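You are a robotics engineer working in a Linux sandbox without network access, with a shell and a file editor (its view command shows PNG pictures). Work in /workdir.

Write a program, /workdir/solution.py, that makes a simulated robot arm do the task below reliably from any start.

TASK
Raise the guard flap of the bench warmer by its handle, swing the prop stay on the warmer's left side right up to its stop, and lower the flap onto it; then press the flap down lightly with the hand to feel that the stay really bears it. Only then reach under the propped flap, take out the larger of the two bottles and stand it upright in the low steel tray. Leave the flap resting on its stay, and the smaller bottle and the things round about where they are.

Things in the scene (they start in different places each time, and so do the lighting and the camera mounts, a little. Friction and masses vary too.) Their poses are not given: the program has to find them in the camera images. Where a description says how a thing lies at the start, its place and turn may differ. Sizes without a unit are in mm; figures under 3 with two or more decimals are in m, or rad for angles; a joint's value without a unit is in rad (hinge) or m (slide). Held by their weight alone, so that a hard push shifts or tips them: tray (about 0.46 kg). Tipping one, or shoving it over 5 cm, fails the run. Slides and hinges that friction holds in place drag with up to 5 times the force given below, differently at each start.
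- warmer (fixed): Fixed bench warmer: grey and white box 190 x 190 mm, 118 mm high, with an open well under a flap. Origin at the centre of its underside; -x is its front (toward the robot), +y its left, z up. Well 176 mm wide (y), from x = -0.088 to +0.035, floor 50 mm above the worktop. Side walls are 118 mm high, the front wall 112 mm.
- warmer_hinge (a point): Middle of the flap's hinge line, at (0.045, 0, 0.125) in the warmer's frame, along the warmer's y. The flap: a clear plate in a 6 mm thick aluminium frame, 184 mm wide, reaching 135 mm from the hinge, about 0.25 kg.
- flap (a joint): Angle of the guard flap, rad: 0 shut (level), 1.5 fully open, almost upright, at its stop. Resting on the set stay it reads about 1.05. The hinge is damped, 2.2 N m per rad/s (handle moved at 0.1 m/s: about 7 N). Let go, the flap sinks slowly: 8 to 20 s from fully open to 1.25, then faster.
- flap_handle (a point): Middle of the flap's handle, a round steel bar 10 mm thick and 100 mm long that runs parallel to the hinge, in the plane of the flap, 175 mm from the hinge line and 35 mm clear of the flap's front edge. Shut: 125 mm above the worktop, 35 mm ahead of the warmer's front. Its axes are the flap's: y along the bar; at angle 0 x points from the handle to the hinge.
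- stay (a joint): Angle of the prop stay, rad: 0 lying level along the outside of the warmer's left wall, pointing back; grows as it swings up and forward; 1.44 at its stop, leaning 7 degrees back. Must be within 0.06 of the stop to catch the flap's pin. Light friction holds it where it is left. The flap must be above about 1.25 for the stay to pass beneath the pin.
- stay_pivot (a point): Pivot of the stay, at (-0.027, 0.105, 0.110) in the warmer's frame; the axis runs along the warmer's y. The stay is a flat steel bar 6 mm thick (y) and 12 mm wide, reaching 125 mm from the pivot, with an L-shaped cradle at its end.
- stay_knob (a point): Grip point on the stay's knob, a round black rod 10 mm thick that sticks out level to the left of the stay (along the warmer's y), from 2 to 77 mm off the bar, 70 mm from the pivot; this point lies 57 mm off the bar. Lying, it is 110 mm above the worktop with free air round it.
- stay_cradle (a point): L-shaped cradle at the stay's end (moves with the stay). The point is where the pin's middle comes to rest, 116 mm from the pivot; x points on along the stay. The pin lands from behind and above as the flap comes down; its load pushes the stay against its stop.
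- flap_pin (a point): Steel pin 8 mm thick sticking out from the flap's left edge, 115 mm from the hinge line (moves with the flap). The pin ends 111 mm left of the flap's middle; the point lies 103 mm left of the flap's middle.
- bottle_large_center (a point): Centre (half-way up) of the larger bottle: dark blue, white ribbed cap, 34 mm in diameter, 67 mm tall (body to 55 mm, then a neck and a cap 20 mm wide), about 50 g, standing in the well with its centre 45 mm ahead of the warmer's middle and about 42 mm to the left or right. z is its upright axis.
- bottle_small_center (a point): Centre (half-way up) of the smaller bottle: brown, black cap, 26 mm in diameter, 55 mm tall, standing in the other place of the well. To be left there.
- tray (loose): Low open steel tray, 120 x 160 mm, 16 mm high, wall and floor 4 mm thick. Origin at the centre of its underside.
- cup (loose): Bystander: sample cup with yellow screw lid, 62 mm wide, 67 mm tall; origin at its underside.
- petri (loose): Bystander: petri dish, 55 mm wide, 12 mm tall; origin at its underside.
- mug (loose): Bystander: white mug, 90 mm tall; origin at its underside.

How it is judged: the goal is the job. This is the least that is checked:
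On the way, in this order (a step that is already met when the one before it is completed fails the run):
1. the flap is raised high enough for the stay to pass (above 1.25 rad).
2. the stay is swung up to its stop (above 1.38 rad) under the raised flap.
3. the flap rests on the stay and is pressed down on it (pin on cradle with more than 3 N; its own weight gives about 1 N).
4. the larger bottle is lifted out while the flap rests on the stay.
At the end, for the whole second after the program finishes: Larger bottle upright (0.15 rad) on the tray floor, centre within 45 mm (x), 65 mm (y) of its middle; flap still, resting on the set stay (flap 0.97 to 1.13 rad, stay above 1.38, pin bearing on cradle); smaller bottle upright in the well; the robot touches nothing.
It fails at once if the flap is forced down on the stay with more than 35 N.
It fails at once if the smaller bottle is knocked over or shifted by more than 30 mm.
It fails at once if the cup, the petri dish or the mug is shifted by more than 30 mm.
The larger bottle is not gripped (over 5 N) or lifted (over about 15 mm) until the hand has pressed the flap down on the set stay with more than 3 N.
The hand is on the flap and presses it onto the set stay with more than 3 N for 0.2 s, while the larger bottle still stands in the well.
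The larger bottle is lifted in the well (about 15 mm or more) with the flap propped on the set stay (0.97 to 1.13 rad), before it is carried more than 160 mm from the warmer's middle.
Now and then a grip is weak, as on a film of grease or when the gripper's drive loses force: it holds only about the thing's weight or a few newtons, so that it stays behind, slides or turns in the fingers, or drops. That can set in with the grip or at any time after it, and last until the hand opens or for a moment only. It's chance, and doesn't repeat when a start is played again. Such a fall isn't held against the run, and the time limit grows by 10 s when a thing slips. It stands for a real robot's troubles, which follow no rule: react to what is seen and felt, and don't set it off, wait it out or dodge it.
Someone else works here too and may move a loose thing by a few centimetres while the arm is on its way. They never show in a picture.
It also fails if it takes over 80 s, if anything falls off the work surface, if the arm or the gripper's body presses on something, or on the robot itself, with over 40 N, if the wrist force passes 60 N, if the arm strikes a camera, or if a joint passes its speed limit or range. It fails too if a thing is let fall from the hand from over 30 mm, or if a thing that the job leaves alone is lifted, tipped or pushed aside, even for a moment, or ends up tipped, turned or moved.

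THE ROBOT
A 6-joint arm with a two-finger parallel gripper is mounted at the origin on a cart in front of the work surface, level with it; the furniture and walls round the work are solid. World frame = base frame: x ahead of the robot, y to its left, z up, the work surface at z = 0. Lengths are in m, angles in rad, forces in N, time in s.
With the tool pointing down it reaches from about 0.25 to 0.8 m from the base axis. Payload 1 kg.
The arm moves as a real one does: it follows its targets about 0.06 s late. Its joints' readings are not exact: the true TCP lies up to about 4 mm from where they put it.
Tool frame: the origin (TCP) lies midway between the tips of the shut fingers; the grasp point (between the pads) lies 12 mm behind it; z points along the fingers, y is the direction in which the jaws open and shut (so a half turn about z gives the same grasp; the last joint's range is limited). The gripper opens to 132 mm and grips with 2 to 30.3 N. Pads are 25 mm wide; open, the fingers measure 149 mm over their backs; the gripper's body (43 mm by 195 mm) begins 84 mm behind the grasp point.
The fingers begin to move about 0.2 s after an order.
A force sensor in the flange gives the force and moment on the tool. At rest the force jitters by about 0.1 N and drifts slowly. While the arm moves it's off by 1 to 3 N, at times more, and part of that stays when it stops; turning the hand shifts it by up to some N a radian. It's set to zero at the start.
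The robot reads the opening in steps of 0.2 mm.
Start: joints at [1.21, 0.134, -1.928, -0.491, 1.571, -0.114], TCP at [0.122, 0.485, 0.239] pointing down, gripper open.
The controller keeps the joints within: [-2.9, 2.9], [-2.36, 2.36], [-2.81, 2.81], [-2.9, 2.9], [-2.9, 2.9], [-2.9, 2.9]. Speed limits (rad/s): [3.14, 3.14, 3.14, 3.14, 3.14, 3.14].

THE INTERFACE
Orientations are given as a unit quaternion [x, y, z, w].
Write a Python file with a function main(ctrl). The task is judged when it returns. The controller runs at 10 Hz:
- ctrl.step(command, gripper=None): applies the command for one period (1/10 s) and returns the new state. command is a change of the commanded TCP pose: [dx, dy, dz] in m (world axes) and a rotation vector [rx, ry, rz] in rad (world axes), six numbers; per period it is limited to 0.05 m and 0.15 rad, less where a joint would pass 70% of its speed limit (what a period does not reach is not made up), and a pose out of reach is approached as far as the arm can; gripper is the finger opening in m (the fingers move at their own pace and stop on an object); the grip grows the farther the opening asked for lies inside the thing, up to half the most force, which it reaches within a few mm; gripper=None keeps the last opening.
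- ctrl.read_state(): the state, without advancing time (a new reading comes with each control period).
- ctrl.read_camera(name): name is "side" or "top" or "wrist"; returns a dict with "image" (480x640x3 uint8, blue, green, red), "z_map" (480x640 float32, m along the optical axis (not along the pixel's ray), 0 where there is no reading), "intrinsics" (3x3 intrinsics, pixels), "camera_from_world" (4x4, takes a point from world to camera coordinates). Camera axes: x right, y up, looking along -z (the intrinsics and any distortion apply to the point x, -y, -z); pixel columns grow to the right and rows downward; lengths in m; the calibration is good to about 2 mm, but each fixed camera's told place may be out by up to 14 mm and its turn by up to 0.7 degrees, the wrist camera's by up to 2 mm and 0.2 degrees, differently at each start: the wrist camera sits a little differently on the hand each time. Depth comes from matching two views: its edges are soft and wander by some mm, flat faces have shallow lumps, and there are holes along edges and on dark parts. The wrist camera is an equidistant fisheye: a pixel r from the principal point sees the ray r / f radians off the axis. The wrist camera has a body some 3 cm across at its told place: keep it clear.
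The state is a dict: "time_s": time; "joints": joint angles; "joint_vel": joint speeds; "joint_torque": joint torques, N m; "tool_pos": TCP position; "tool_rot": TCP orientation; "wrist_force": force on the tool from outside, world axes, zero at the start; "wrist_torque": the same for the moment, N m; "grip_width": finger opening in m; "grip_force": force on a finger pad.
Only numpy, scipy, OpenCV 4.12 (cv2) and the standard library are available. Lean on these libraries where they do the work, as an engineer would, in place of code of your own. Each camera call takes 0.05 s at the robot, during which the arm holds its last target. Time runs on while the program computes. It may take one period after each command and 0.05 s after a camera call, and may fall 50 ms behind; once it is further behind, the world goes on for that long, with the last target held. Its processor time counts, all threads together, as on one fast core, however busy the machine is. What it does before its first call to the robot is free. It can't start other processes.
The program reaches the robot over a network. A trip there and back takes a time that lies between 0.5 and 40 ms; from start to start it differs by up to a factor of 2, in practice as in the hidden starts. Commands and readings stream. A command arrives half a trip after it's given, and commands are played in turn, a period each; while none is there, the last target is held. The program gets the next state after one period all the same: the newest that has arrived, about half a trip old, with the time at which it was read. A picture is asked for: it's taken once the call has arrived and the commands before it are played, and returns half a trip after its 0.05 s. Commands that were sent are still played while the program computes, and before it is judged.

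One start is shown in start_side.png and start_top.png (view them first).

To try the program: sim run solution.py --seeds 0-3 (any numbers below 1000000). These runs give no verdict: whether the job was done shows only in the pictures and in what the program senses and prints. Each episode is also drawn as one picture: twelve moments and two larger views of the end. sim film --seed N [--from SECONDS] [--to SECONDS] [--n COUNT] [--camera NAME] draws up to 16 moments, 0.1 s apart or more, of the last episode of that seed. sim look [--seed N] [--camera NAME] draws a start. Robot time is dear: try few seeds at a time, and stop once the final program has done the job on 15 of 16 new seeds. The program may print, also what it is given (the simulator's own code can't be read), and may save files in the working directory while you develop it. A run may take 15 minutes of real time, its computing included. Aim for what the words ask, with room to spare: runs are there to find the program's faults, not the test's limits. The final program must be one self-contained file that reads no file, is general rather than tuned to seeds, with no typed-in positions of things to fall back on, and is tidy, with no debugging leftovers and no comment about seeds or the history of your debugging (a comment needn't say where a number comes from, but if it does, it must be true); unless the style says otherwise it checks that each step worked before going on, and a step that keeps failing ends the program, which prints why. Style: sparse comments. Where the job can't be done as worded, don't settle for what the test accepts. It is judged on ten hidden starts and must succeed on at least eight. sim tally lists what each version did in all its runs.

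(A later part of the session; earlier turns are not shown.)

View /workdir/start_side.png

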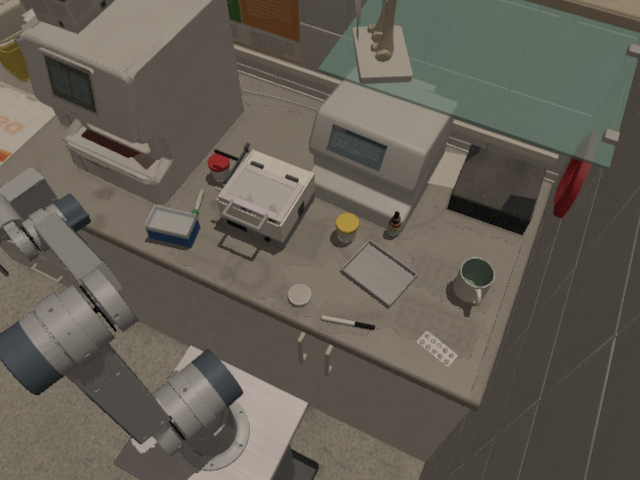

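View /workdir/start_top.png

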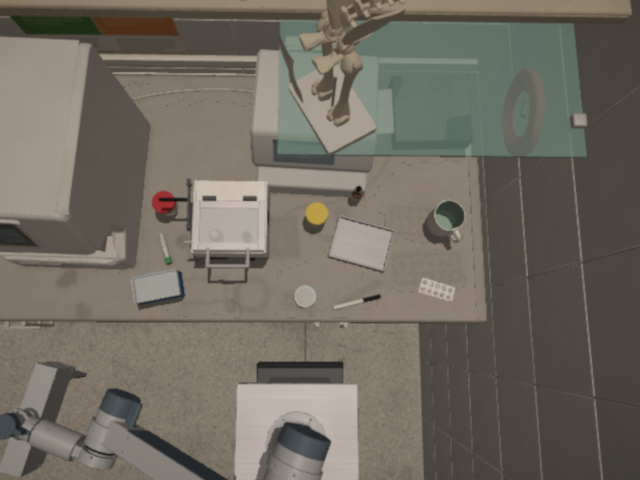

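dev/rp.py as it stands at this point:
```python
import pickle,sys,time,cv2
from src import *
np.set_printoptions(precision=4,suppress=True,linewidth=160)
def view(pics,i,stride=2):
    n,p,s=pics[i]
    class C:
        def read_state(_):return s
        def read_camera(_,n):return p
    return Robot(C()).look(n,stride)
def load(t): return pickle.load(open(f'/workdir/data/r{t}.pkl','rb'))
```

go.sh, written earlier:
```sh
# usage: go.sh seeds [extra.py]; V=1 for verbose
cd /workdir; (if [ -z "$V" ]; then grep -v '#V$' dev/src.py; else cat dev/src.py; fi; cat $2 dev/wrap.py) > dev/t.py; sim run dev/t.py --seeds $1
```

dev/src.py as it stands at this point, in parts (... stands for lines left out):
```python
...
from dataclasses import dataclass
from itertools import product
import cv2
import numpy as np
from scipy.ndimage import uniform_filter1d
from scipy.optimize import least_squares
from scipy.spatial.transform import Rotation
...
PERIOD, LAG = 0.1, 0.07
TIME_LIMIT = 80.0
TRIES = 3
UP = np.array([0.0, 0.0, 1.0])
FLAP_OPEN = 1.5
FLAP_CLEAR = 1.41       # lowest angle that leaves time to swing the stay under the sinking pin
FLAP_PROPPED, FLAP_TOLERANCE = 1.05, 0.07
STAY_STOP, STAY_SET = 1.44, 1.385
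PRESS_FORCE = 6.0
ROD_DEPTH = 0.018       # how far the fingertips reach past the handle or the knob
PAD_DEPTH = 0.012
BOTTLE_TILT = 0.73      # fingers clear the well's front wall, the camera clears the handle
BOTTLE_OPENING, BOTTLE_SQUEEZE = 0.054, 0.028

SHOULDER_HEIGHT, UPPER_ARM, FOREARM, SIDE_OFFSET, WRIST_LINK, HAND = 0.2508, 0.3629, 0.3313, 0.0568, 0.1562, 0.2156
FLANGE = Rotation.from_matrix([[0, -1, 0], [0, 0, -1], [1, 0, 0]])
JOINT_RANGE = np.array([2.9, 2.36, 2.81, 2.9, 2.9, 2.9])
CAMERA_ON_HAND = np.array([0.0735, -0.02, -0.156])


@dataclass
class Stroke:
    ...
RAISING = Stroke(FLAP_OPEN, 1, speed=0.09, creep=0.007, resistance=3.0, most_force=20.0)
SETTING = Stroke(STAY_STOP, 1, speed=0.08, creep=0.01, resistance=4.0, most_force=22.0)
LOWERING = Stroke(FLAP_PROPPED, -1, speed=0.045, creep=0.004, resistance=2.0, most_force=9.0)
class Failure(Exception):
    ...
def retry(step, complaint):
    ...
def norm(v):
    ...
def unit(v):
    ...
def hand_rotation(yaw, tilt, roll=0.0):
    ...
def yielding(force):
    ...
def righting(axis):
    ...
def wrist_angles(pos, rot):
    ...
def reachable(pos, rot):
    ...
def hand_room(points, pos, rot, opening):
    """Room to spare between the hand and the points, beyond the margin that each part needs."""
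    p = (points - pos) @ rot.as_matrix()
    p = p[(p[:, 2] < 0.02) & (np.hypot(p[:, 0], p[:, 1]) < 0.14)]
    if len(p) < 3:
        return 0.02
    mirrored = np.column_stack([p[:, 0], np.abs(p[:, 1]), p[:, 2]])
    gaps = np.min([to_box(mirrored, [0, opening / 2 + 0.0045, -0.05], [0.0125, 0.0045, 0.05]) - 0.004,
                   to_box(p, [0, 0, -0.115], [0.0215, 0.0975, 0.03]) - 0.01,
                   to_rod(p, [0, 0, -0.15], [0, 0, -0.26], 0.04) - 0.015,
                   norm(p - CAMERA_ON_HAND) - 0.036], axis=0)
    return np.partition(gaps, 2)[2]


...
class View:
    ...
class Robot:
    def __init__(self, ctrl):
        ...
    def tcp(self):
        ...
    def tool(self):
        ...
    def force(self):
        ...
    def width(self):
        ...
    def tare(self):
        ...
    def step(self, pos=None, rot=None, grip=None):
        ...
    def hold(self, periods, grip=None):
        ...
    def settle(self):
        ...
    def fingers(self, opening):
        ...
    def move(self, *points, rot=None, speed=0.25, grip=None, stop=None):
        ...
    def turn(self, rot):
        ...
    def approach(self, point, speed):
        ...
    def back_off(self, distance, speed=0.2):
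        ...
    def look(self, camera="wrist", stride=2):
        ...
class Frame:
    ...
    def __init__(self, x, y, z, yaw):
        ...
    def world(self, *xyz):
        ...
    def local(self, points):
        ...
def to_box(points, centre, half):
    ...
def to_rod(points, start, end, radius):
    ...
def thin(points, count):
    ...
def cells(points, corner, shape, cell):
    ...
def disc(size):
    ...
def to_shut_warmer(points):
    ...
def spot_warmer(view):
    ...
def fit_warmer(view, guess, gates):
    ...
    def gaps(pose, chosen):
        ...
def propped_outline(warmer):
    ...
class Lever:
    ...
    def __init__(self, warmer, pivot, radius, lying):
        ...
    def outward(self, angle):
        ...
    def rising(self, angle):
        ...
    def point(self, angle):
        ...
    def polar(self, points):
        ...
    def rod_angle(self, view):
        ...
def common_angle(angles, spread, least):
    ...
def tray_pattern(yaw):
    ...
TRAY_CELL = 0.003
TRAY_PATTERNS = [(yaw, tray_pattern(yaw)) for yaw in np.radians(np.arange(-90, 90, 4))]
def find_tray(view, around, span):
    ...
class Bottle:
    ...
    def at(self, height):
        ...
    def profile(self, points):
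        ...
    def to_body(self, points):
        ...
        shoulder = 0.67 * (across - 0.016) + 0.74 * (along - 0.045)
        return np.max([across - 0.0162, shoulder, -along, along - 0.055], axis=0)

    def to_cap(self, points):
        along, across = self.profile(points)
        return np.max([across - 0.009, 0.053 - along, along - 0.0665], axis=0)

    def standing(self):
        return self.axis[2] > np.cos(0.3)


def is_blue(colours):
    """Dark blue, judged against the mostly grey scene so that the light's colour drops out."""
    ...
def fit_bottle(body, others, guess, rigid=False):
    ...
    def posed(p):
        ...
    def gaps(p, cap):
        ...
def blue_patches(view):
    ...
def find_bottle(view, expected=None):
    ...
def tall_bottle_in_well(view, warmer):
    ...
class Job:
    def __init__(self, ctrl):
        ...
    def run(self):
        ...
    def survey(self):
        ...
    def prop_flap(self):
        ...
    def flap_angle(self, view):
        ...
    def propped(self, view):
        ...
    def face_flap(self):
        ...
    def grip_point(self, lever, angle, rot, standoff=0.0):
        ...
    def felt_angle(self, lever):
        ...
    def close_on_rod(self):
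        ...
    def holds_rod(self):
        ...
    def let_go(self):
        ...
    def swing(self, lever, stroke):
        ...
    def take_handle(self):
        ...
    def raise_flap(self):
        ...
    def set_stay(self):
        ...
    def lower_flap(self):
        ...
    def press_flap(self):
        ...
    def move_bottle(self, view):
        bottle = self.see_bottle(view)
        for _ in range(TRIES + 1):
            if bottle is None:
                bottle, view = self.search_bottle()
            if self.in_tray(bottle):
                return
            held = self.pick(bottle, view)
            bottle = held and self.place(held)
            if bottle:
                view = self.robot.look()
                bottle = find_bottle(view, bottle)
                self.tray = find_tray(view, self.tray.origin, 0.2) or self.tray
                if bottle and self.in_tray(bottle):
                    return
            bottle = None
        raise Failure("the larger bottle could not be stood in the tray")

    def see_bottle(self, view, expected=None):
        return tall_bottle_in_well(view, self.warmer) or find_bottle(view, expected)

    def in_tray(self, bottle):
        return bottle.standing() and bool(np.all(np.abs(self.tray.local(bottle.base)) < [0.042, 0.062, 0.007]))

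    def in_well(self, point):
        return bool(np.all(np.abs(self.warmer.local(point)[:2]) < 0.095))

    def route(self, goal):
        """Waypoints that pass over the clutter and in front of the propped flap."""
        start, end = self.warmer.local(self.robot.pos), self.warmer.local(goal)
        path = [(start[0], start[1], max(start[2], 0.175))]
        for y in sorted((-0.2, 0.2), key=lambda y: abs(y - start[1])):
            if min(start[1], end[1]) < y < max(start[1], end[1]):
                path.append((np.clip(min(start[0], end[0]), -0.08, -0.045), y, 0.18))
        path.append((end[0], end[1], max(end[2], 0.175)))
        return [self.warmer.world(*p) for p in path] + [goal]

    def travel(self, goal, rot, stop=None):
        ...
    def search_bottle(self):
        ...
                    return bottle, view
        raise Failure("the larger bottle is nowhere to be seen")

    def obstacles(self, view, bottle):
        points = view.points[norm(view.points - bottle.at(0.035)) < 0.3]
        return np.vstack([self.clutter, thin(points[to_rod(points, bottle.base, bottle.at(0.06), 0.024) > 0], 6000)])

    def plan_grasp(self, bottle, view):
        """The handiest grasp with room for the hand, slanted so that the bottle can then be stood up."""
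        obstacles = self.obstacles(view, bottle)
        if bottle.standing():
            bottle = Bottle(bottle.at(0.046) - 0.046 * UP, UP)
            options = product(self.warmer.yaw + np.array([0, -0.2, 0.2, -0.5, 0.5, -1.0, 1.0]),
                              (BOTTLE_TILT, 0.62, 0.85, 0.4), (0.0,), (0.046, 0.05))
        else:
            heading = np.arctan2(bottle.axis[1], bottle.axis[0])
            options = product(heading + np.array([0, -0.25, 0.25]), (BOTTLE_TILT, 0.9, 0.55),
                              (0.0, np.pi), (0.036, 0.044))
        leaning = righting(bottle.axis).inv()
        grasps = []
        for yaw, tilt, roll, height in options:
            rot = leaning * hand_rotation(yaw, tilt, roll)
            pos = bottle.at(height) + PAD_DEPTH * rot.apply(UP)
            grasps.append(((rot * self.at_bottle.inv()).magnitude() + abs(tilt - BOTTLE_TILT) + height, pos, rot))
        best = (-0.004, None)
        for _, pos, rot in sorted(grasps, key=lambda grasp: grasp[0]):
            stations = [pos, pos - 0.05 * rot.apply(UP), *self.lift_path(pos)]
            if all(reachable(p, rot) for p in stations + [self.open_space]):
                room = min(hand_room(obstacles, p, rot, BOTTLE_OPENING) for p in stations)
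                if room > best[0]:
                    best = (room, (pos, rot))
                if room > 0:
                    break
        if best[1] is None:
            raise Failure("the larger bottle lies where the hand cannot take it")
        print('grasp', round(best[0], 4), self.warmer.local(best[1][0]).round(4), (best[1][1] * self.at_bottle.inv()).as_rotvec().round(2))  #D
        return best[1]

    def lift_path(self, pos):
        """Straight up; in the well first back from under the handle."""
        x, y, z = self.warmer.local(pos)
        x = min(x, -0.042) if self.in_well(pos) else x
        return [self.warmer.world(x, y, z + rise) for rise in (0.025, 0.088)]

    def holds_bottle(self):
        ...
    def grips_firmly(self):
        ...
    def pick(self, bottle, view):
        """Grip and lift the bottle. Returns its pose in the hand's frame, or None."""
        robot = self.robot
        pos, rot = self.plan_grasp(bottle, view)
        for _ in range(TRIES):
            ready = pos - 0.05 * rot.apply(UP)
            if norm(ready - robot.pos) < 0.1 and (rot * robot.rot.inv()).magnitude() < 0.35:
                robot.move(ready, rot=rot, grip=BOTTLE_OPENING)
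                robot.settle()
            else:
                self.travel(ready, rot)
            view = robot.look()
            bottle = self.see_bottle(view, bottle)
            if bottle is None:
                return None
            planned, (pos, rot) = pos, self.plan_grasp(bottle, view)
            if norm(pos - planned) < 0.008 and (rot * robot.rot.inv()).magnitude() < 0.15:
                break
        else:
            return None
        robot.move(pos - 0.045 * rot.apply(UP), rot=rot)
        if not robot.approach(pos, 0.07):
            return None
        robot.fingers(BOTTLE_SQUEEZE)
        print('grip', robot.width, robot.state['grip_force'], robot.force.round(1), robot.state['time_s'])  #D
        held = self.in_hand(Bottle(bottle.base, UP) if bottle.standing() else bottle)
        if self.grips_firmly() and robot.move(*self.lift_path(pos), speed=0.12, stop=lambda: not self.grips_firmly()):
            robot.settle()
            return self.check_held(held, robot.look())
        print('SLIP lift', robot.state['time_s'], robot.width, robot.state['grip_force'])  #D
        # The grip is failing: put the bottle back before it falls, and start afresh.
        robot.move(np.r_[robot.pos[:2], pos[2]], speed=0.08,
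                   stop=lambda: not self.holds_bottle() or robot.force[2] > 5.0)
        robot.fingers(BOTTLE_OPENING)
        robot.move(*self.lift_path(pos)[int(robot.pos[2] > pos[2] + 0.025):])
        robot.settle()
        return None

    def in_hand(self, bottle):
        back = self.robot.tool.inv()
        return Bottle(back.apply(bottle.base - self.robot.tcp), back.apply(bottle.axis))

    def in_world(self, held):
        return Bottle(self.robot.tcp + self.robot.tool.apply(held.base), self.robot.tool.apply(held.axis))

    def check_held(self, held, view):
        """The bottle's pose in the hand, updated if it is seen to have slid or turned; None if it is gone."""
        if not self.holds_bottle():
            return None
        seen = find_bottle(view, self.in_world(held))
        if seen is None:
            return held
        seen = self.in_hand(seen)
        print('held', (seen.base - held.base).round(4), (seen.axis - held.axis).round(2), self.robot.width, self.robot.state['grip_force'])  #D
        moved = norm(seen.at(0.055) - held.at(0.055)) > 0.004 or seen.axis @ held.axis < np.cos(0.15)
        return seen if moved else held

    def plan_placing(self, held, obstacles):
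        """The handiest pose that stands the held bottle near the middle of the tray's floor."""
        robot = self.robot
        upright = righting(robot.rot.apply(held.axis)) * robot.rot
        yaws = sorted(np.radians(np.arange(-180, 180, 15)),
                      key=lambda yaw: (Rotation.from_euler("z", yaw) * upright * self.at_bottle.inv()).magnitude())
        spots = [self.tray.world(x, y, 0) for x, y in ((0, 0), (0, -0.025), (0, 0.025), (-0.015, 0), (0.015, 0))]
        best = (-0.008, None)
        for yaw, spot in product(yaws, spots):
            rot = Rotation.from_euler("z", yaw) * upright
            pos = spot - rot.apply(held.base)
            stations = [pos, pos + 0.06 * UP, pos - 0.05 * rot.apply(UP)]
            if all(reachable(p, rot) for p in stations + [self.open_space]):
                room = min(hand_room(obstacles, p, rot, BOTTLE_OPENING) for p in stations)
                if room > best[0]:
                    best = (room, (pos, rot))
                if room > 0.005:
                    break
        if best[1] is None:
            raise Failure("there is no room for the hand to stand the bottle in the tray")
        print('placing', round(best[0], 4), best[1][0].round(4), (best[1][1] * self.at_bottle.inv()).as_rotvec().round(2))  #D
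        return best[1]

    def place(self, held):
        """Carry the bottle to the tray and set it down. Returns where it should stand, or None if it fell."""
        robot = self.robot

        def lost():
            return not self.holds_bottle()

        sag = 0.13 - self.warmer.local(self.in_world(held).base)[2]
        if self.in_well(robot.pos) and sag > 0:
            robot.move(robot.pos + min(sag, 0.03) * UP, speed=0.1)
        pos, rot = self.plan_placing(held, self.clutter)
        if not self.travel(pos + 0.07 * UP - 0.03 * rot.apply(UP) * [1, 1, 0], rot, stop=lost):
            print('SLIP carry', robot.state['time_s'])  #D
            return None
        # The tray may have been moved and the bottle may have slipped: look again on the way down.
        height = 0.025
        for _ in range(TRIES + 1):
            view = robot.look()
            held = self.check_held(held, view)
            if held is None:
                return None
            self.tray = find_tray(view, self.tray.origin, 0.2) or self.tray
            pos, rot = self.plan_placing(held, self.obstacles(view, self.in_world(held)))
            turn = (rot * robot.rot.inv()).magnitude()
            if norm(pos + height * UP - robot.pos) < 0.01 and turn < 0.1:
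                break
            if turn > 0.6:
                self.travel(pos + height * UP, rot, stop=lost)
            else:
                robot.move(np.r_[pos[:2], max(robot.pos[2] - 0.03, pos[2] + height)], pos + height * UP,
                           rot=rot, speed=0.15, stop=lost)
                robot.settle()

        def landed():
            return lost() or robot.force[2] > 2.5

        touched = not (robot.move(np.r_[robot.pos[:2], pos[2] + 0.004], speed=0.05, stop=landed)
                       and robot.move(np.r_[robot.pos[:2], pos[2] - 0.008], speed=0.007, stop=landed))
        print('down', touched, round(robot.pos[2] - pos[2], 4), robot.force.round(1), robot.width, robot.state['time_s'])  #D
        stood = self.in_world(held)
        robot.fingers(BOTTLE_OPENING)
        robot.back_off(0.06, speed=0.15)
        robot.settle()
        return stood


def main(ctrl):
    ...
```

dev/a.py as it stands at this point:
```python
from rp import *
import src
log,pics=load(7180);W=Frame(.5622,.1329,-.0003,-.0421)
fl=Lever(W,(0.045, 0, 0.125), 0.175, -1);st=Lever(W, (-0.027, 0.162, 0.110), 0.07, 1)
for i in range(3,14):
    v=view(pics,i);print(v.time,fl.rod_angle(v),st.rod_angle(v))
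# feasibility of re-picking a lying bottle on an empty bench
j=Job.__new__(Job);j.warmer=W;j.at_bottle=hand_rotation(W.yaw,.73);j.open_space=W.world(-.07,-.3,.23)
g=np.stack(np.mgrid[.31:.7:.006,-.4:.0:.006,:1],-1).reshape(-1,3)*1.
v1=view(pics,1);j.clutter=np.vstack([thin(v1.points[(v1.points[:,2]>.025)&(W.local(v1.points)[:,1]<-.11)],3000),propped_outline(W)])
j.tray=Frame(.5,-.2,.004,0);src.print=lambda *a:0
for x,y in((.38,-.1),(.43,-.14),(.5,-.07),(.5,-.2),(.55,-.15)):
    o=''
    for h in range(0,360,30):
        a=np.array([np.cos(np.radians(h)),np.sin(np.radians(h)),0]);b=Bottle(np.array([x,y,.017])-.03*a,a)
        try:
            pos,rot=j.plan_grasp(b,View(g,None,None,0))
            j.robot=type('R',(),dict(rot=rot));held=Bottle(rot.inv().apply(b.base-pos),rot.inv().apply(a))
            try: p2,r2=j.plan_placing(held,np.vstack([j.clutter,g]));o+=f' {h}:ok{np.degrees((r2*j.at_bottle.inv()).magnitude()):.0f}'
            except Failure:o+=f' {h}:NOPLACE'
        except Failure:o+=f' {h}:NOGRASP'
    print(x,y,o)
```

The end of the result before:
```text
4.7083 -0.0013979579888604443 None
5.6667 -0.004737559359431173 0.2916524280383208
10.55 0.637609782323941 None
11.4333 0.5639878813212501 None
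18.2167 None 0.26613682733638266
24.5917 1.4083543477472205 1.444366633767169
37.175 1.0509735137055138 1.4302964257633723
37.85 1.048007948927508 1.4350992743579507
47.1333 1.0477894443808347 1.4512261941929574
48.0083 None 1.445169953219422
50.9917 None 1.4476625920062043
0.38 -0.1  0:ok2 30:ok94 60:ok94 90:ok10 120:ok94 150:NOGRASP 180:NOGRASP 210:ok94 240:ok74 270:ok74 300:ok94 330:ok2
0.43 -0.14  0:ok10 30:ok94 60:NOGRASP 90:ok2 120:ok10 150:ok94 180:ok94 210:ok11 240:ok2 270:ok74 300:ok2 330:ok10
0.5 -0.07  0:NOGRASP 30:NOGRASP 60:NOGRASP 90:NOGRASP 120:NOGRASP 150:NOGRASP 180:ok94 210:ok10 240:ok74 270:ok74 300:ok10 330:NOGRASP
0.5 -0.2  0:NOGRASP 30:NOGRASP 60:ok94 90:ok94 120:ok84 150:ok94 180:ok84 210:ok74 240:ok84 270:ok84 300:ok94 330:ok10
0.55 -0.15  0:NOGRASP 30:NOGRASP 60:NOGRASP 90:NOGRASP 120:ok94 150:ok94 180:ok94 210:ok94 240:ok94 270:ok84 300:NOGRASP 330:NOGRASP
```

```bash
cd /workdir; python3 - <<'E'
s=open('dev/src.py').read()
def rep(a,b,n=1):
    global s
    assert s.count(a)==n,(a,s.count(a)); s=s.replace(a,b)
a=s.index("    def plan_grasp(");b=s.index("    def lift_path(")
s=s[:a]+'''    def room_for(self, stations, rot, obstacles):
        if not all(reachable(pos, rot) for pos in stations + [self.open_space]):
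            return -np.inf
        return min(hand_room(obstacles, pos, rot, BOTTLE_OPENING) for pos in stations)

    def plan_grasp(self, bottle, view):
        """The handiest grasp with room for the hand, slanted so that the bottle can then be stood up."""
        obstacles = self.obstacles(view, bottle)
        if bottle.standing():
            bottle = Bottle(bottle.at(0.046) - 0.046 * UP, UP)
            options = product(self.warmer.yaw + np.array([0, -0.2, 0.2, -0.5, 0.5, -1.0, 1.0]),
                              (BOTTLE_TILT, 0.62, 0.85, 0.4), (0.0,), (0.046, 0.05))
        else:
            heading = np.arctan2(bottle.axis[1], bottle.axis[0])
            options = product(heading + np.array([0, -0.3, 0.3]), (BOTTLE_TILT, 0.9, 1.05, 1.2), (0.0, np.pi), (0.04,))
        leaning = righting(bottle.axis).inv()
        grasps = []
        for yaw, tilt, roll, height in options:
            rot = leaning * hand_rotation(yaw, tilt, roll)
            cost = (rot * self.at_bottle.inv()).magnitude() + height + (0.0 if bottle.standing() else tilt + roll)
            grasps.append((cost, bottle.at(height) + PAD_DEPTH * rot.apply(UP), rot))
        most, best = -0.004, None
        for _, pos, rot in sorted(grasps, key=lambda grasp: grasp[0]):
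            room = self.room_for([pos, pos - 0.05 * rot.apply(UP), *self.lift_path(pos)], rot, obstacles)
            if room > most and self.plan_placing(bottle.in_hand(pos, rot), rot, self.clutter):
                most, best = room, (pos, rot)
                if room > 0:
                    break
        if best is None:
            raise Failure("the larger bottle lies where the hand cannot take it")
        print('grasp', round(most, 4), self.warmer.local(best[0]).round(4), (best[1] * self.at_bottle.inv()).as_rotvec().round(2))  #D
        return best

    def plan_placing(self, held, rot, obstacles):
        """The handiest pose that stands the held bottle near the middle of the tray's floor, or None."""
        upright = righting(rot.apply(held.axis)) * rot
        turns = Rotation.from_euler("z", np.radians(np.arange(-180, 180, 15))[:, None]) * upright
        order = np.argsort((turns * self.at_bottle.inv()).magnitude())
        spots = [self.tray.world(x, y, 0) for x, y in ((0, 0), (0, -0.025), (0, 0.025))]
        most, best = -0.008, None
        for index, spot in product(order, spots):
            rot = turns[int(index)]
            pos = spot - rot.apply(held.base)
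            room = self.room_for([pos, pos + 0.06 * UP, pos - 0.06 * rot.apply(UP)], rot, obstacles)
            if room > most:
                most, best = room, (pos, rot)
                if room > 0.005:
                    break
        return best

'''+s[b:]
a=s.index("    def plan_placing(self, held, obstacles)");b=s.index("    def place(")
s=s[:a]+s[b:]
a=s.index("    def in_hand(self, bottle)");b=s.index("    def check_held(")
s=s[:a]+'''    def in_world(self, held):
        return Bottle(self.robot.tcp + self.robot.tool.apply(held.base), self.robot.tool.apply(held.axis))

'''+s[b:]
rep("    def standing(self):","""    def in_hand(self, pos, rot):
        return Bottle(rot.inv().apply(self.base - pos), rot.inv().apply(self.axis))

    def standing(self):""")
rep("held = self.in_hand(Bottle(bottle.base, UP) if bottle.standing() else bottle)","held = (Bottle(bottle.base, UP) if bottle.standing() else bottle).in_hand(robot.tcp, robot.tool)")
rep("seen = self.in_hand(seen)","seen = seen.in_hand(self.robot.tcp, self.robot.tool)")
rep('''            return not self.holds_bottle()

        sag''','''            return not self.holds_bottle()

        def placing(obstacles):
            pose = self.plan_placing(held, robot.rot, obstacles)
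            if pose is None:
                raise Failure("there is no room for the hand to stand the bottle in the tray")
            print('placing', pose[0].round(4), (pose[1] * self.at_bottle.inv()).as_rotvec().round(2))  #D
            return pose

        sag''')
rep("self.plan_placing(held, self.clutter)","placing(self.clutter)")
rep("self.plan_placing(held, self.obstacles(view, self.in_world(held)))","placing(self.obstacles(view, self.in_world(held)))")
open('dev/src.py','w').write(s)
E
cd dev; sed -i "s/j.plan_placing(held,/j.plan_placing(held,rot,/; s/^for i in range(3,14)/for i in range(0)/" a.py; time python3 a.py; cd ..;  bash dev/go.sh 7-9 dev/f_drop.py | sed 's/np.float64//g' | grep -v '^    \(flap\|warmer\)'
```

```text
0.38 -0.1  0:ok67 30:ok67 60:ok67 90:ok37 120:ok138 150:ok138 180:ok67 210:ok138 240:ok138 270:ok37 300:ok67 330:ok67
0.43 -0.14  0:ok37 30:ok67 60:ok67 90:ok67 120:ok67 150:ok138 180:ok37 210:ok67 240:ok67 270:ok138 300:ok67 330:ok67
0.5 -0.07  0:ok67 30:NOGRASP 60:NOGRASP 90:NOGRASP 120:NOGRASP 150:NOGRASP 180:ok138 210:ok138 240:ok138 270:ok37 300:ok67 330:ok67
0.5 -0.2  0:ok138 30:ok67 60:ok2 90:ok67 120:ok37 150:ok126 180:ok67 210:ok84 240:ok67 270:ok138 300:ok67 330:ok67
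0.55 -0.15  0:NOGRASP 30:NOGRASP 60:NOGRASP 90:ok67 120:ok67 150:ok138 180:ok37 210:ok67 240:ok138 270:ok67 300:NOGRASP 330:NOGRASP
seed 7: stopped at 44.37 s: the arm or the gripper's body pressed on something with over 40 N (gripper body/arm wrist3 on flap_c0) (44.37 s, 0.18 s of it while the program computed)
  peaks (forces smoothed over 0.04 s; joint_speed as a share of its limit): {'wrist_N': 41.69, 'joint_speed': 0.55}
  printed:
    tray 0.93 (array([ 0.499, -0.206,  0.   ]), (0.24))
    stop 1.485 11.8 1.1 11.0583
    stop 1.444 14.9 5.0 17.1417
    stop 1.049 3.8 1.6 25.2917
    pressed 7 5.8 27.1917
    well 1.0 [0.5171 0.1383 0.0477] blue 1.0
    grasp 0.004 [-0.0372 -0.0402  0.086 ] [0. 0. 0.]
    well 1.0 [0.5173 0.1382 0.048 ] blue 1.0
    grasp 0.0044 [-0.0369 -0.0403  0.0862] [0. 0. 0.]
    grip 0.032636000000000005 15.14438668575167 [0.3 0.1 0.3] 33.5583
    bottle 218 [(1.0)] [0.5128 0.1394 0.1373] [ 0.01 -0.01  1.  ]
    held [ 0.     -0.0014 -0.0001] [0.01 0.01 0.01] 0.032636000000000005 15.144772617018134
    placing [ 0.5073 -0.2059  0.0393] [-0. -0. -0.]
    TEST DROP [ 0.49643765 -0.07920997  0.17583602]
    SLIP carry 36.8417
    bottle 63 [(0.56), (0.36), (0.4)] [ 0.4845 -0.0957 -0.0228] [0. 0. 1.]
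    bottle 281 [(0.11), (0.14), (0.14)] [0.4278 0.3331 0.0245] [-0.96 -0.27  0.02]
    bottle 134 [(0.2), (0.99), (0.37)] [ 0.4871 -0.1012  0.016 ] [-0.13  0.99 -0.01]
    bottle 186 [(0.22), (1.0), (0.38)] [ 0.4871 -0.1018  0.0158] [-0.13  0.99 -0.01]
    bottle 206 [(1.0)] [ 0.4866 -0.1017  0.0159] [-0.1   0.99 -0.  ]
    grasp -0.002 [-0.0599 -0.2501  0.0075] [ 0.04  0.04 -1.37]
seed 8: ran (70.17 s, 0.34 s of it while the program computed)
  peaks (forces smoothed over 0.04 s; joint_speed as a share of its limit): {'wrist_N': 24.73, 'joint_speed': 0.53}; upsets: ['tray was moved 16 mm at 35.5 s']
  printed:
    tray 1.0 (array([ 0.512, -0.135,  0.   ]), (0.1))
    stop 1.482 9.5 1.7 10.9083
    stop 1.409 16.1 6.0 16.775
    stop 1.046 3.2 1.0 24.9833
    pressed 7 5.8 26.5833
    well 1.0 [0.5085 0.217  0.0472] blue 1.0
    grasp 0.0048 [-0.0359  0.0404  0.0858] [0. 0. 0.]
    well 1.0 [0.5078 0.2172 0.0471] blue 0.97
    grasp 0.0043 [-0.0366  0.0406  0.0858] [0. 0. 0.]
    grip 0.033034 15.149292205235838 [-1.  -0.4  0.4] 32.925
    bottle 225 [(1.0)] [0.5017 0.2171 0.1365] [ 0.03 -0.    1.  ]
    held [-0.0007 -0.0015 -0.0009] [0.02 0.01 0.02] 0.033034 15.148986658346075
    placing [ 0.5207 -0.1336  0.0382] [ 0. -0. -0.]
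    TEST DROP [ 0.4967694  -0.0817442   0.17381482]
    SLIP carry 36.4917
    bottle 290 [(0.18), (1.0), (0.38)] [ 0.5304 -0.1159  0.018 ] [-0.99 -0.13  0.08]
    bottle 243 [(0.17), (1.0), (0.38)] [ 0.5312 -0.1166  0.0188] [-0.99 -0.11  0.07]
    bottle 246 [(1.0)] [ 0.5307 -0.1171  0.0185] [-0.99 -0.11  0.08]
    grasp 0.0001 [-0.0905 -0.2944  0.0124] [ 1.73  0.18 -2.61]
    bottle 266 [(1.0)] [ 0.5316 -0.1182  0.0194] [-0.99 -0.13  0.08]
    grasp 0.001 [-0.0914 -0.2963  0.0126] [ 1.52  0.17 -2.72]
    bottle 242 [(1.0)] [ 0.5318 -0.1186  0.0191] [-0.99 -0.12  0.08]
    grasp 0.0009 [-0.0913 -0.2964  0.0123] [ 1.52  0.17 -2.73]
    grip 0.033034 15.147914818371646 [0.3 0.7 0.4] 47.5417
    bottle 225 [(1.0)] [ 0.5323 -0.1188  0.1091] [-0.99 -0.13  0.07]
    held [ 0.0001  0.0001 -0.0003] [ 0.   -0.01  0.  ] 0.033034 15.14828375831712
    placing [ 0.5172 -0.1254  0.036 ] [ 0.29 -0.4   1.04]
    bottle 223 [(1.0)] [ 0.5007 -0.1605  0.0697] [-0.01  0.    1.  ]
    held [ 0.0001  0.0002 -0.0002] [-0.   -0.02 -0.  ] 0.033034 15.147569077089429
    tray 0.27 (array([ 0.542, -0.106,  0.   ]), (-1.5))
    placing [ 0.5172 -0.1254  0.036 ] [ 0.29 -0.4   1.04]
    bottle 223 [(1.0)] [ 0.5126 -0.1351  0.0272] [-0.01  0.    1.  ]
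    held [ 0.      0.0001 -0.0002] [ 0.   -0.01  0.  ] 0.033034 15.147650297731161
    tray 0.32 (array([ 0.542, -0.106,  0.   ]), (-1.5))
    placing [ 0.5172 -0.1254  0.036 ] [ 0.29 -0.4   1.04]
    down True 0.0 [-0.7 -0.4  2.7] 0.033034 60.875
    bottle 245 [(1.0)] [ 0.5128 -0.1343  0.0021] [ 0.01 -0.01  1.  ]
    tray 0.66 (array([ 0.521, -0.127,  0.   ]), (0.03))
    Done: the flap is propped and the larger bottle stands in the tray.
    qmin [-0.82 -0.29 -2.54 -2.23  1.33 -2.46] qmax [ 1.21  0.99 -1.73  0.13  2.67  2.65]
    tag 2334
seed 9: ran (72.4 s, 1.04 s of it while the program computed)
  peaks (forces smoothed over 0.04 s; joint_speed as a share of its limit): {'wrist_N': 20.77, 'joint_speed': 0.7}; upsets: ['tray was moved 22 mm at 36.0 s']
  printed:
    tray 0.99 (array([ 0.499, -0.154,  0.   ]), (0.17))
    stop 1.487 13.1 1.9 11.3333
    stop 1.453 13.2 6.3 17.3167
    stop 1.051 2.8 0.6 25.3583
    pressed 7 5.7 27.1583
    well 1.0 [0.5249 0.1657 0.0492] blue 0.92
    grasp 0.0049 [-0.0367  0.0427  0.0869] [0. 0. 0.]
    well 1.0 [0.5252 0.166  0.0489] blue 1.0
    grasp 0.0047 [-0.0365  0.043   0.0866] [0. 0. 0.]
    grip 0.032835 15.153025290928781 [ 0.2 -1.2  1.6] 33.525
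    bottle 215 [(1.0)] [0.5194 0.165  0.1374] [ 0.02 -0.01  1.  ]
    held [-0.0004 -0.0004 -0.0002] [0.01 0.01 0.01] 0.032835 15.145047989208251
    placing [ 0.5075 -0.1522  0.0418] [ 0. -0. -0.]
    TEST DROP [ 0.51095969 -0.07695414  0.17751281]
    SLIP carry 36.9083
    bottle 119 [(0.64), (0.4), (0.4)] [ 0.4492 -0.1369 -0.0101] [0. 0. 1.]
    bottle 222 [(0.17), (1.0), (0.38)] [ 0.4641 -0.1321  0.02  ] [-0.93 -0.21  0.29]
    bottle 317 [(0.26), (1.0), (0.35)] [ 0.4634 -0.1318  0.0201] [-0.93 -0.22  0.29]
    bottle 298 [(1.0)] [ 0.4638 -0.1327  0.0205] [-0.94 -0.2   0.29]
    grasp -0.001 [-0.1728 -0.2522  0.0206] [-0.1   0.64  0.11]
    bottle 213 [(1.0)] [ 0.4633 -0.1331  0.0194] [-0.93 -0.21  0.29]
    grasp -0.0012 [-0.1734 -0.2527  0.0197] [-0.1   0.65  0.11]
    grip 0.033034 15.149134541570675 [ 0.2  0.8 -0.3] 42.7833
    bottle 229 [(1.0)] [ 0.4635 -0.1333  0.1084] [-0.94 -0.2   0.28]
    held [0.     0.0001 0.0001] [-0.   -0.01  0.01] 0.033034 15.149089218175504
    placing [ 0.4973 -0.143   0.0392] [ 1.2   1.66 -0.95]
    bottle 228 [(1.0)] [ 0.5059 -0.1808  0.0744] [0.   0.01 1.  ]
    held [0.0003 0.     0.0001] [-0.   -0.    0.01] 0.033034 15.148824854695704
    tray 0.78 (array([ 0.481, -0.169,  0.   ]), (0.17))
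    placing [ 0.4745 -0.1339  0.0383] [ 1.2   1.66 -0.95]
    bottle 225 [(1.0)] [ 0.4757 -0.1446  0.0288] [0.01 0.01 1.  ]
    held [-0.      0.0002  0.0002] [-0.   -0.01  0.01] 0.033034 15.14897670596838
    tray 0.63 (array([ 0.48 , -0.167,  0.   ]), (0.17))
    placing [ 0.474  -0.1314  0.0381] [ 1.2   1.66 -0.95]
    down True -0.0013 [-1.1 -0.1  4.7] 0.033034 51.675
    bottle 240 [(1.0)] [ 0.4776 -0.1442  0.0024] [-0.01  0.01  1.  ]
    tray 0.49 (array([ 0.483, -0.17 ,  0.   ]), (0.17))
    bottle 252 [(1.0)] [ 0.4772 -0.1436  0.0027] [0. 0. 1.]
    bottle 77 [(0.99)] [ 0.4759 -0.1405  0.0043] [0. 0. 1.]
    bottle 77 [(1.0)] [ 0.4766 -0.1406  0.0044] [-0.01 -0.01  1.  ]
    grasp 0.02 [-0.1161 -0.2577  0.0421] [0. 0. 0.]
    bottle 313 [(1.0)] [ 0.4756 -0.1415  0.0039] [ 0.   -0.01  1.  ]
    grasp 0.02 [-0.1167 -0.2583  0.0416] [0. 0. 0.]
    grip 0.032437 15.14857257332551 [ 0.4 -0.8  0.8] 61.8417
    bottle 215 [(1.0)] [ 0.4759 -0.1417  0.0926] [-0.   -0.01  1.  ]
    held [-0.0003 -0.      0.0003] [-0.    0.01 -0.  ] 0.032437 15.14317383350317
    placing [ 0.4912 -0.169   0.0493] [-0. -0.  0.]
    bottle 214 [(1.0)] [ 0.4605 -0.1709  0.0796] [0.03 0.01 1.  ]
    held [-0.0007  0.0007 -0.0003] [ 0.02 -0.01  0.02] 0.032437 15.142691599367026
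    tray 0.69 (array([ 0.479, -0.165,  0.   ]), (0.17))
    placing [ 0.4877 -0.1635  0.0414] [-0. -0.  0.]
    bottle 214 [(1.0)] [ 0.4791 -0.1658  0.0295] [0.01 0.01 1.  ]
    held [-0.0007  0.0005 -0.    ] [ 0.01 -0.01  0.01] 0.032437 15.14283626184806
    tray 0.58 (array([ 0.479, -0.165,  0.   ]), (0.17))
    placing [ 0.4872 -0.164   0.0411] [-0. -0.  0.]
    down True -0.002 [-1.3  0.9  5.2] 0.032437 67.025
    bottle 300 [(1.0)] [ 0.48   -0.1646  0.0041] [-0.  0.  1.]
    tray 0.81 (array([ 0.478, -0.166,  0.   ]), (0.17))
    Done: the flap is propped and the larger bottle stands in the tray.
    qmin [-0.71 -0.21 -2.63 -2.4   1.41 -0.75] qmax [ 1.21  1.04 -0.76  1.01  2.21  1.86]
    tag 8918
seed 7 drawn, picture: /workdir/pics/film_23_7.png
seed 8 drawn, picture: /workdir/pics/film_23_8.png
seed 9 drawn, picture: /workdir/pics/film_23_9.png
3 run

real	0m18.831s
user	0m18.599s
sys	0m0.342s
```

```bash
cd /workdir; sim film --seed 7 --from 42.4 --to 44.4 --n 6 --camera top; cp $(ls -t pics/part_*|head -1) pics/a.png; cd dev; python3 -c "
from rp import *
import os,time
print(time.time()-os.path.getmtime('../data/r3645.pkl'))
log,p=load(3645)
for s in log[-22::2]: print(round(s['time_s'],1),s['tool_pos'],Rotation.from_quat(s['tool_rot']).apply(UP),s['joints'])"
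```

View /workdir/pics/a.png

```text
picture: /workdir/pics/part_2_7.png
449.5073802471161
38.8 [ 0.4936 -0.1229  0.1747] [ 0.6655 -0.0581 -0.7441] [-0.4606  0.5423 -2.4308 -2.0986  1.817  -0.2816]
39.0 [ 0.4938 -0.1229  0.1749] [ 0.6659 -0.0583 -0.7437] [-0.4605  0.5421 -2.4301 -2.0983  1.817  -0.2817]
39.2 [ 0.4939 -0.1229  0.175 ] [ 0.6662 -0.0581 -0.7435] [-0.4605  0.5421 -2.4298 -2.0982  1.8173 -0.2818]
39.4 [ 0.494 -0.123  0.175] [ 0.6662 -0.0581 -0.7435] [-0.4605  0.5421 -2.4298 -2.0982  1.8173 -0.2818]
39.6 [ 0.494 -0.123  0.175] [ 0.6662 -0.0581 -0.7435] [-0.4605  0.5421 -2.4297 -2.0982  1.8173 -0.2818]
39.9 [ 0.494 -0.123  0.175] [ 0.6662 -0.0581 -0.7435] [-0.4605  0.5421 -2.4297 -2.0982  1.8173 -0.2818]
40.1 [ 0.494 -0.123  0.175] [ 0.6662 -0.0581 -0.7435] [-0.4605  0.5421 -2.4297 -2.0982  1.8173 -0.2818]
40.4 [ 0.494 -0.123  0.175] [ 0.6662 -0.0582 -0.7435] [-0.4605  0.5421 -2.4297 -2.0982  1.8173 -0.2818]
40.7 [ 0.494 -0.123  0.175] [ 0.6662 -0.0582 -0.7435] [-0.4605  0.5421 -2.4297 -2.0982  1.8173 -0.2818]
40.9 [ 0.494 -0.123  0.175] [ 0.6662 -0.0581 -0.7435] [-0.4605  0.5421 -2.4297 -2.0982  1.8173 -0.2818]
41.2 [ 0.494 -0.123  0.175] [ 0.6662 -0.0581 -0.7435] [-0.4605  0.5421 -2.4297 -2.0982  1.8173 -0.2818]
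```

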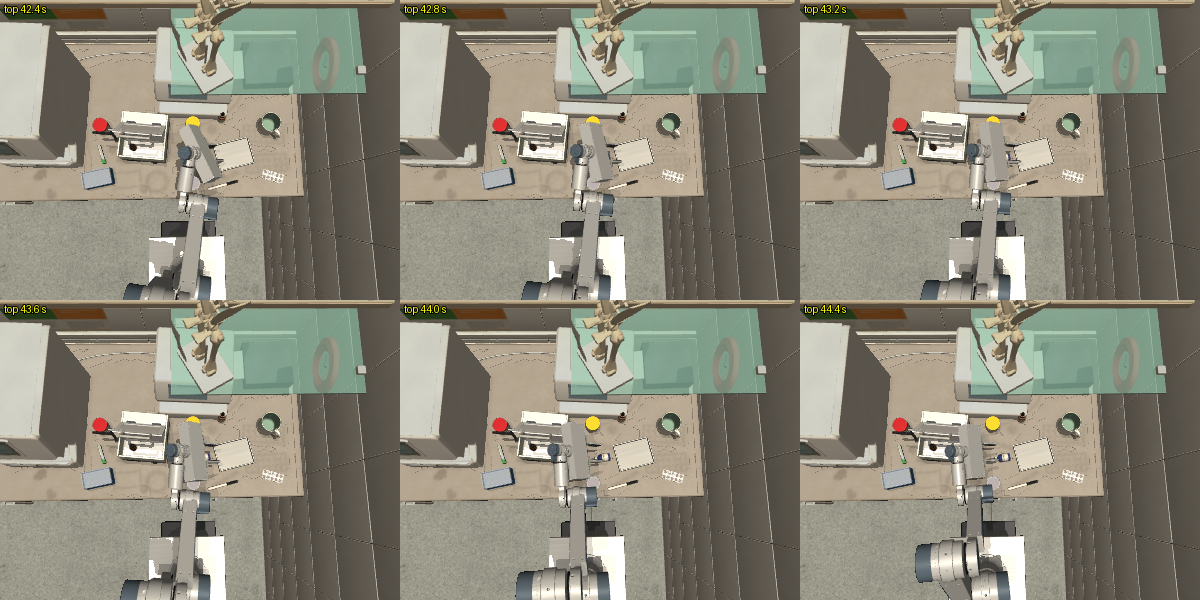

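```bash
cd /workdir; python3 - <<'E'
s=open('dev/src.py').read()
def rep(a,b,n=1):
    global s
    assert s.count(a)==n,(a,s.count(a)); s=s.replace(a,b)
rep('''    def room_for(self, stations, rot, obstacles):
        if not all(reachable(pos, rot) for pos in stations + [self.open_space]):
            return -np.inf
        return min(hand_room(obstacles, pos, rot, BOTTLE_OPENING) for pos in stations)
''','''    def room_for(self, pos, rot, obstacles):
        """Least room for the hand at a pose, on the way in along the fingers, and above both."""
        ready = pos - STANDOFF * rot.apply(UP)
        stations = [pos, ready, *self.lift_path(pos), self.open_space]
        if not all(reachable(station, rot) for station in stations):
            return -np.inf
        for low in (ready, stations[3]):
            stations += [np.r_[low[:2], z] for z in np.arange(CRUISE_HEIGHT, low[2], -0.04)]
        return min(hand_room(obstacles, station, rot, BOTTLE_OPENING) for station in stations)
''')
rep("self.room_for([pos, pos - 0.05 * rot.apply(UP), *self.lift_path(pos)], rot, obstacles)","self.room_for(pos, rot, obstacles)")
rep("self.room_for([pos, pos + 0.06 * UP, pos - 0.06 * rot.apply(UP)], rot, obstacles)","self.room_for(pos, rot, obstacles)")
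rep("ready = pos - 0.05 * rot.apply(UP)","ready = pos - STANDOFF * rot.apply(UP)")
rep("robot.back_off(0.06, speed=0.15)","robot.back_off(STANDOFF, speed=0.15)")
rep("robot.move(pos - 0.045 * rot.apply(UP), rot=rot)","robot.move(pos - 0.9 * STANDOFF * rot.apply(UP), rot=rot)")
rep("max(start[2], 0.175)","max(start[2], CRUISE_HEIGHT)");rep("max(end[2], 0.175)","max(end[2], CRUISE_HEIGHT)");rep("y, 0.18))","y, CRUISE_HEIGHT))")
rep("BOTTLE_OPENING, BOTTLE_SQUEEZE = 0.054, 0.028\n","BOTTLE_OPENING, BOTTLE_SQUEEZE = 0.054, 0.028\nSTANDOFF = 0.055\nCRUISE_HEIGHT = 0.178\n")
rep("[0, 0, -0.26], 0.04)","[0, 0, -0.24], 0.04)")
rep("self.tray = find_tray(view, self.tray.origin, 0.2) or self.tray","self.track_tray(view)",2)
rep("""    def in_tray(self""","""    def track_tray(self, view):
        found = find_tray(view, self.tray.origin, 0.2)
        if found:
            self.tray = Frame(*found.origin[:2], self.tray.origin[2], found.yaw)

    def in_tray(self""")
rep("""                bottle, view = self.search_bottle()
""","""                bottle, view = self.search_bottle()
                self.track_tray(view)
""")
open('dev/src.py','w').write(s)
E
cat > dev/f_knob.py <<'E'

_step = Robot.step
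_d=[0,0]
def _fstep(self,pos=None,rot=None,grip=None):
    t=self.state['time_s']
    if not _d[0] and 13<t<20 and self.state['grip_force']>10 and self.tcp[2]>.135 and self.tcp[2]<.2:
        _d[0]=1;grip=0.04;print('TEST knob lost',t)
    if not _d[1] and t>30 and self.state['grip_force']>10 and self.width>.03 and .1<self.tcp[2]<.2:
        _d[1]=1;print('TEST weak reading',t)
    _step(self,pos,rot,grip)
    if _d[1]==1:
        self.state=dict(self.state,grip_force=2.0)
        if self.width>.04:_d[1]=2
Robot.step=_fstep
E
(bash dev/go.sh 7 dev/f_drop.py;  bash dev/go.sh 10 dev/f_knob.py) | sed 's/np.float64//g' | grep -v '^    \(warmer\)'
```

```text
seed 7: ran (73.97 s, 1.37 s of it while the program computed)
  peaks (forces smoothed over 0.04 s; joint_speed as a share of its limit): {'wrist_N': 20.53, 'joint_speed': 0.55}
  printed:
    tray 0.92 (array([ 0.499, -0.209,  0.   ]), (0.24))
    flap 4.625 -0.0024326613215442205 stay None
    flap 5.5833 -0.00280585464316558 stay None
    stop 1.485 11.9 1.1 11.0667
    flap 13.1667 1.4940476897092414 stay 0.11245175340301197
    stop 1.473 12.2 5.3 17.35
    flap 18.35 1.441607506778979 stay 1.4224869195788459
    flap 20.0333 1.4125305611220822 stay 1.4379741932716301
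    flap 20.9167 1.3989732482978086 stay 1.4237632640508862
    stop 1.049 4.1 1.4 25.5
    pressed 7 5.9 27.3
    flap 31.0 1.0494202610722247 stay 1.430203686523075
    well 1.0 [0.5173 0.1383 0.0479] blue 1.0
    grasp 0.0042 [-0.037  -0.0401  0.0861] [0. 0. 0.]
    well 1.0 [0.5172 0.1381 0.048 ] blue 1.0
    grasp 0.0042 [-0.0371 -0.0404  0.0862] [0. 0. 0.]
    grip 0.032636000000000005 15.150556886610502 [ 1.1 -0.3  0.6] 33.7667
    bottle 208 [(1.0)] [0.5134 0.1394 0.1374] [ 0.   -0.01  1.  ]
    held [ 0.0004 -0.0017  0.0002] [0.   0.01 0.  ] 0.032636000000000005 15.150317571215055
    placing [ 0.5073 -0.2088  0.0393] [-0. -0.  0.]
    TEST DROP [ 0.49643506 -0.08116839  0.17556181]
    SLIP carry 37.05
    bottle 282 [(0.09), (0.13), (0.13)] [0.427  0.3331 0.0248] [-0.96 -0.29  0.04]
    bottle 155 [(0.18), (0.38), (1.0)] [ 0.4562 -0.0749  0.0169] [-0.44  0.9  -0.03]
    bottle 208 [(0.25), (1.0), (0.38)] [ 0.4551 -0.0749  0.0157] [-0.42  0.91  0.  ]
    bottle 210 [(1.0)] [ 0.4559 -0.0745  0.0159] [-0.43  0.9  -0.01]
    tray 0.99 (array([ 0.498, -0.206,  0.   ]), (0.24))
    grasp -0.0024 [-0.105  -0.227   0.0057] [-1.08  0.75  1.85]
    bottle 269 [(1.0)] [ 0.4562 -0.0765  0.0165] [-0.45  0.89 -0.02]
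    grasp -0.0026 [-0.1052 -0.2296  0.0057] [ 0.2   0.29 -1.  ]
    bottle 213 [(1.0)] [ 0.4572 -0.0759  0.0157] [-0.44  0.9  -0.01]
    grasp -0.0028 [-0.104  -0.2285  0.0053] [ 0.21  0.3  -1.01]
    grip 0.033233 15.147138389584143 [ 0.3 -0.7 -1.1] 55.2
    bottle 239 [(1.0)] [ 0.4589 -0.0756  0.1055] [-0.44  0.9  -0.01]
    held [ 0.     -0.0008  0.    ] [ 0.  0. -0.] 0.033233 15.147454812540673
    placing [ 0.5022 -0.1961  0.0376] [ 1.78  1.16 -1.16]
    bottle 236 [(1.0)] [ 0.49   -0.2331  0.0711] [0. 0. 1.]
    held [ 0.0004 -0.0009 -0.0001] [-0.  0.  0.] 0.033233 15.146711638954002
    tray 0.89 (array([ 0.501, -0.213,  0.   ]), (0.24))
    placing [ 0.5047 -0.2026  0.0376] [ 1.78  1.16 -1.16]
    bottle 238 [(1.0)] [ 0.5016 -0.2122  0.0272] [0.01 0.   1.  ]
    held [ 0.0003 -0.0007 -0.0001] [-0.   -0.01  0.  ] 0.033233 15.146636152931023
    tray 0.65 (array([ 0.5  , -0.213,  0.   ]), (0.24))
    placing [ 0.5042 -0.2031  0.0376] [ 1.78  1.16 -1.16]
    down True 0.0 [-0.7  0.3  3.8] 0.033233 64.6167
    bottle 295 [(1.0)] [ 0.5028 -0.2122  0.003 ] [-0.01  0.01  1.  ]
    tray 0.52 (array([ 0.5  , -0.214,  0.   ]), (0.24))
    flap 72.5083 1.047871828394478 stay 1.4362708011272054
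    Done: the flap is propped and the larger bottle stands in the tray.
    qmin [-0.9  -0.24 -2.72 -2.27  1.21 -2.29] qmax [ 1.21  1.01 -1.42  0.42  2.58  2.15]
    tag 3645
seed 7 drawn, picture: /workdir/pics/film_24_7.png
1 run
seed 10: ran (54.84 s, 0.53 s of it while the program computed)
  peaks (forces smoothed over 0.04 s; joint_speed as a share of its limit): {'wrist_N': 18.63, 'joint_speed': 0.51}
  printed:
    tray 0.99 (array([ 0.533, -0.192,  0.   ]), (0.17))
    flap 4.7 -0.003630054132182289 stay None
    flap 5.6583 -0.004461787739346382 stay 0.2205406764880243
    stop 1.478 8.5 0.8 10.9333
    flap 13.0333 1.4820721608675984 stay 0.21304959965644024
    TEST knob lost 15.5167
    LOST 0.036417000000000005 15.9167
    flap 16.9167 1.4638690702550976 stay 1.0277741862511498
    stop 1.482 11.7 3.6 20.2
    flap 21.2 1.4234362839999504 stay 1.4418443007836732
    flap 22.8833 1.4056137342812527 stay 1.4421820656184496
    flap 23.7583 1.3958486180098606 stay 1.424002792043829
    stop 1.04 4.2 1.4 28.8417
    pressed 7 5.9 30.8417
    flap 34.5417 1.033416542665698 stay 1.4827619867659219
    well 1.0 [0.5261 0.0925 0.0468] blue 1.0
    grasp 0.0005 [-0.0409 -0.0366  0.0848] [0. 0. 0.]
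    well 1.0 [0.5262 0.0919 0.0469] blue 1.0
    grasp 0.0007 [-0.0407 -0.0371  0.085 ] [0. 0. 0.]
    grip 0.032835 15.148896255250293 [ 0.6 -0.3  0.7] 37.3083
    TEST weak reading 37.7083
    SLIP lift 37.8083 0.032835 2.0
    well 1.0 [0.5255 0.094  0.047 ] blue 0.99
    well 1.0 [0.5258 0.0939 0.047 ] blue 1.0
    tray 0.66 (array([ 0.535, -0.192,  0.   ]), (0.17))
    grasp 0.0003 [-0.0414 -0.0352  0.0851] [0. 0. 0.]
    well 1.0 [0.5254 0.0942 0.0469] blue 0.99
    grasp 0.0025 [-0.0418 -0.035   0.0889] [0. 0. 0.]
    grip 0.032636000000000005 15.148561187115774 [0.2 0.1 0.4] 43.5833
    bottle 384 [(1.0)] [0.5262 0.0961 0.136 ] [-0.  0.  1.]
    held [ 0.0003 -0.002   0.0003] [-0. -0. -0.] 0.032636000000000005 15.147953513532002
    placing [ 0.5433 -0.1927  0.043 ] [-0. -0.  0.]
    bottle 216 [(1.0)] [ 0.5096 -0.1863  0.0675] [ 0.12 -0.03  0.99]
    held [-0.0051 -0.0026 -0.0006] [0.08 0.01 0.08] 0.032437 15.147278904033712
    tray 0.78 (array([ 0.532, -0.196,  0.   ]), (0.17))
    placing [ 0.5385 -0.198   0.0471] [-0.03 -0.12  0.  ]
    bottle 220 [(1.0)] [ 0.5322 -0.1947  0.0271] [0.   0.01 1.  ]
    held [-0.0004  0.0007 -0.0001] [ 0.   -0.01  0.  ] 0.032437 15.147451718574416
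    tray 0.59 (array([ 0.531, -0.193,  0.   ]), (0.17))
    placing [ 0.538  -0.1955  0.0471] [-0.03 -0.12  0.  ]
    down True -0.002 [ 0.2 -0.4  2.6] 0.032437 49.7
    bottle 240 [(1.0)] [ 0.5312 -0.1944  0.0012] [ 0.01 -0.01  1.  ]
    tray 0.81 (array([ 0.531, -0.194,  0.   ]), (0.17))
    flap 53.45 1.0340617250138275 stay 1.4878364398246282
    Done: the flap is propped and the larger bottle stands in the tray.
    qmin [-0.62 -0.24 -2.54 -2.5   1.24 -0.35] qmax [ 1.21  1.13 -1.68 -0.49  1.92  2.09]
    tag 552
seed 10 drawn, picture: /workdir/pics/film_25_10.png
1 run
```

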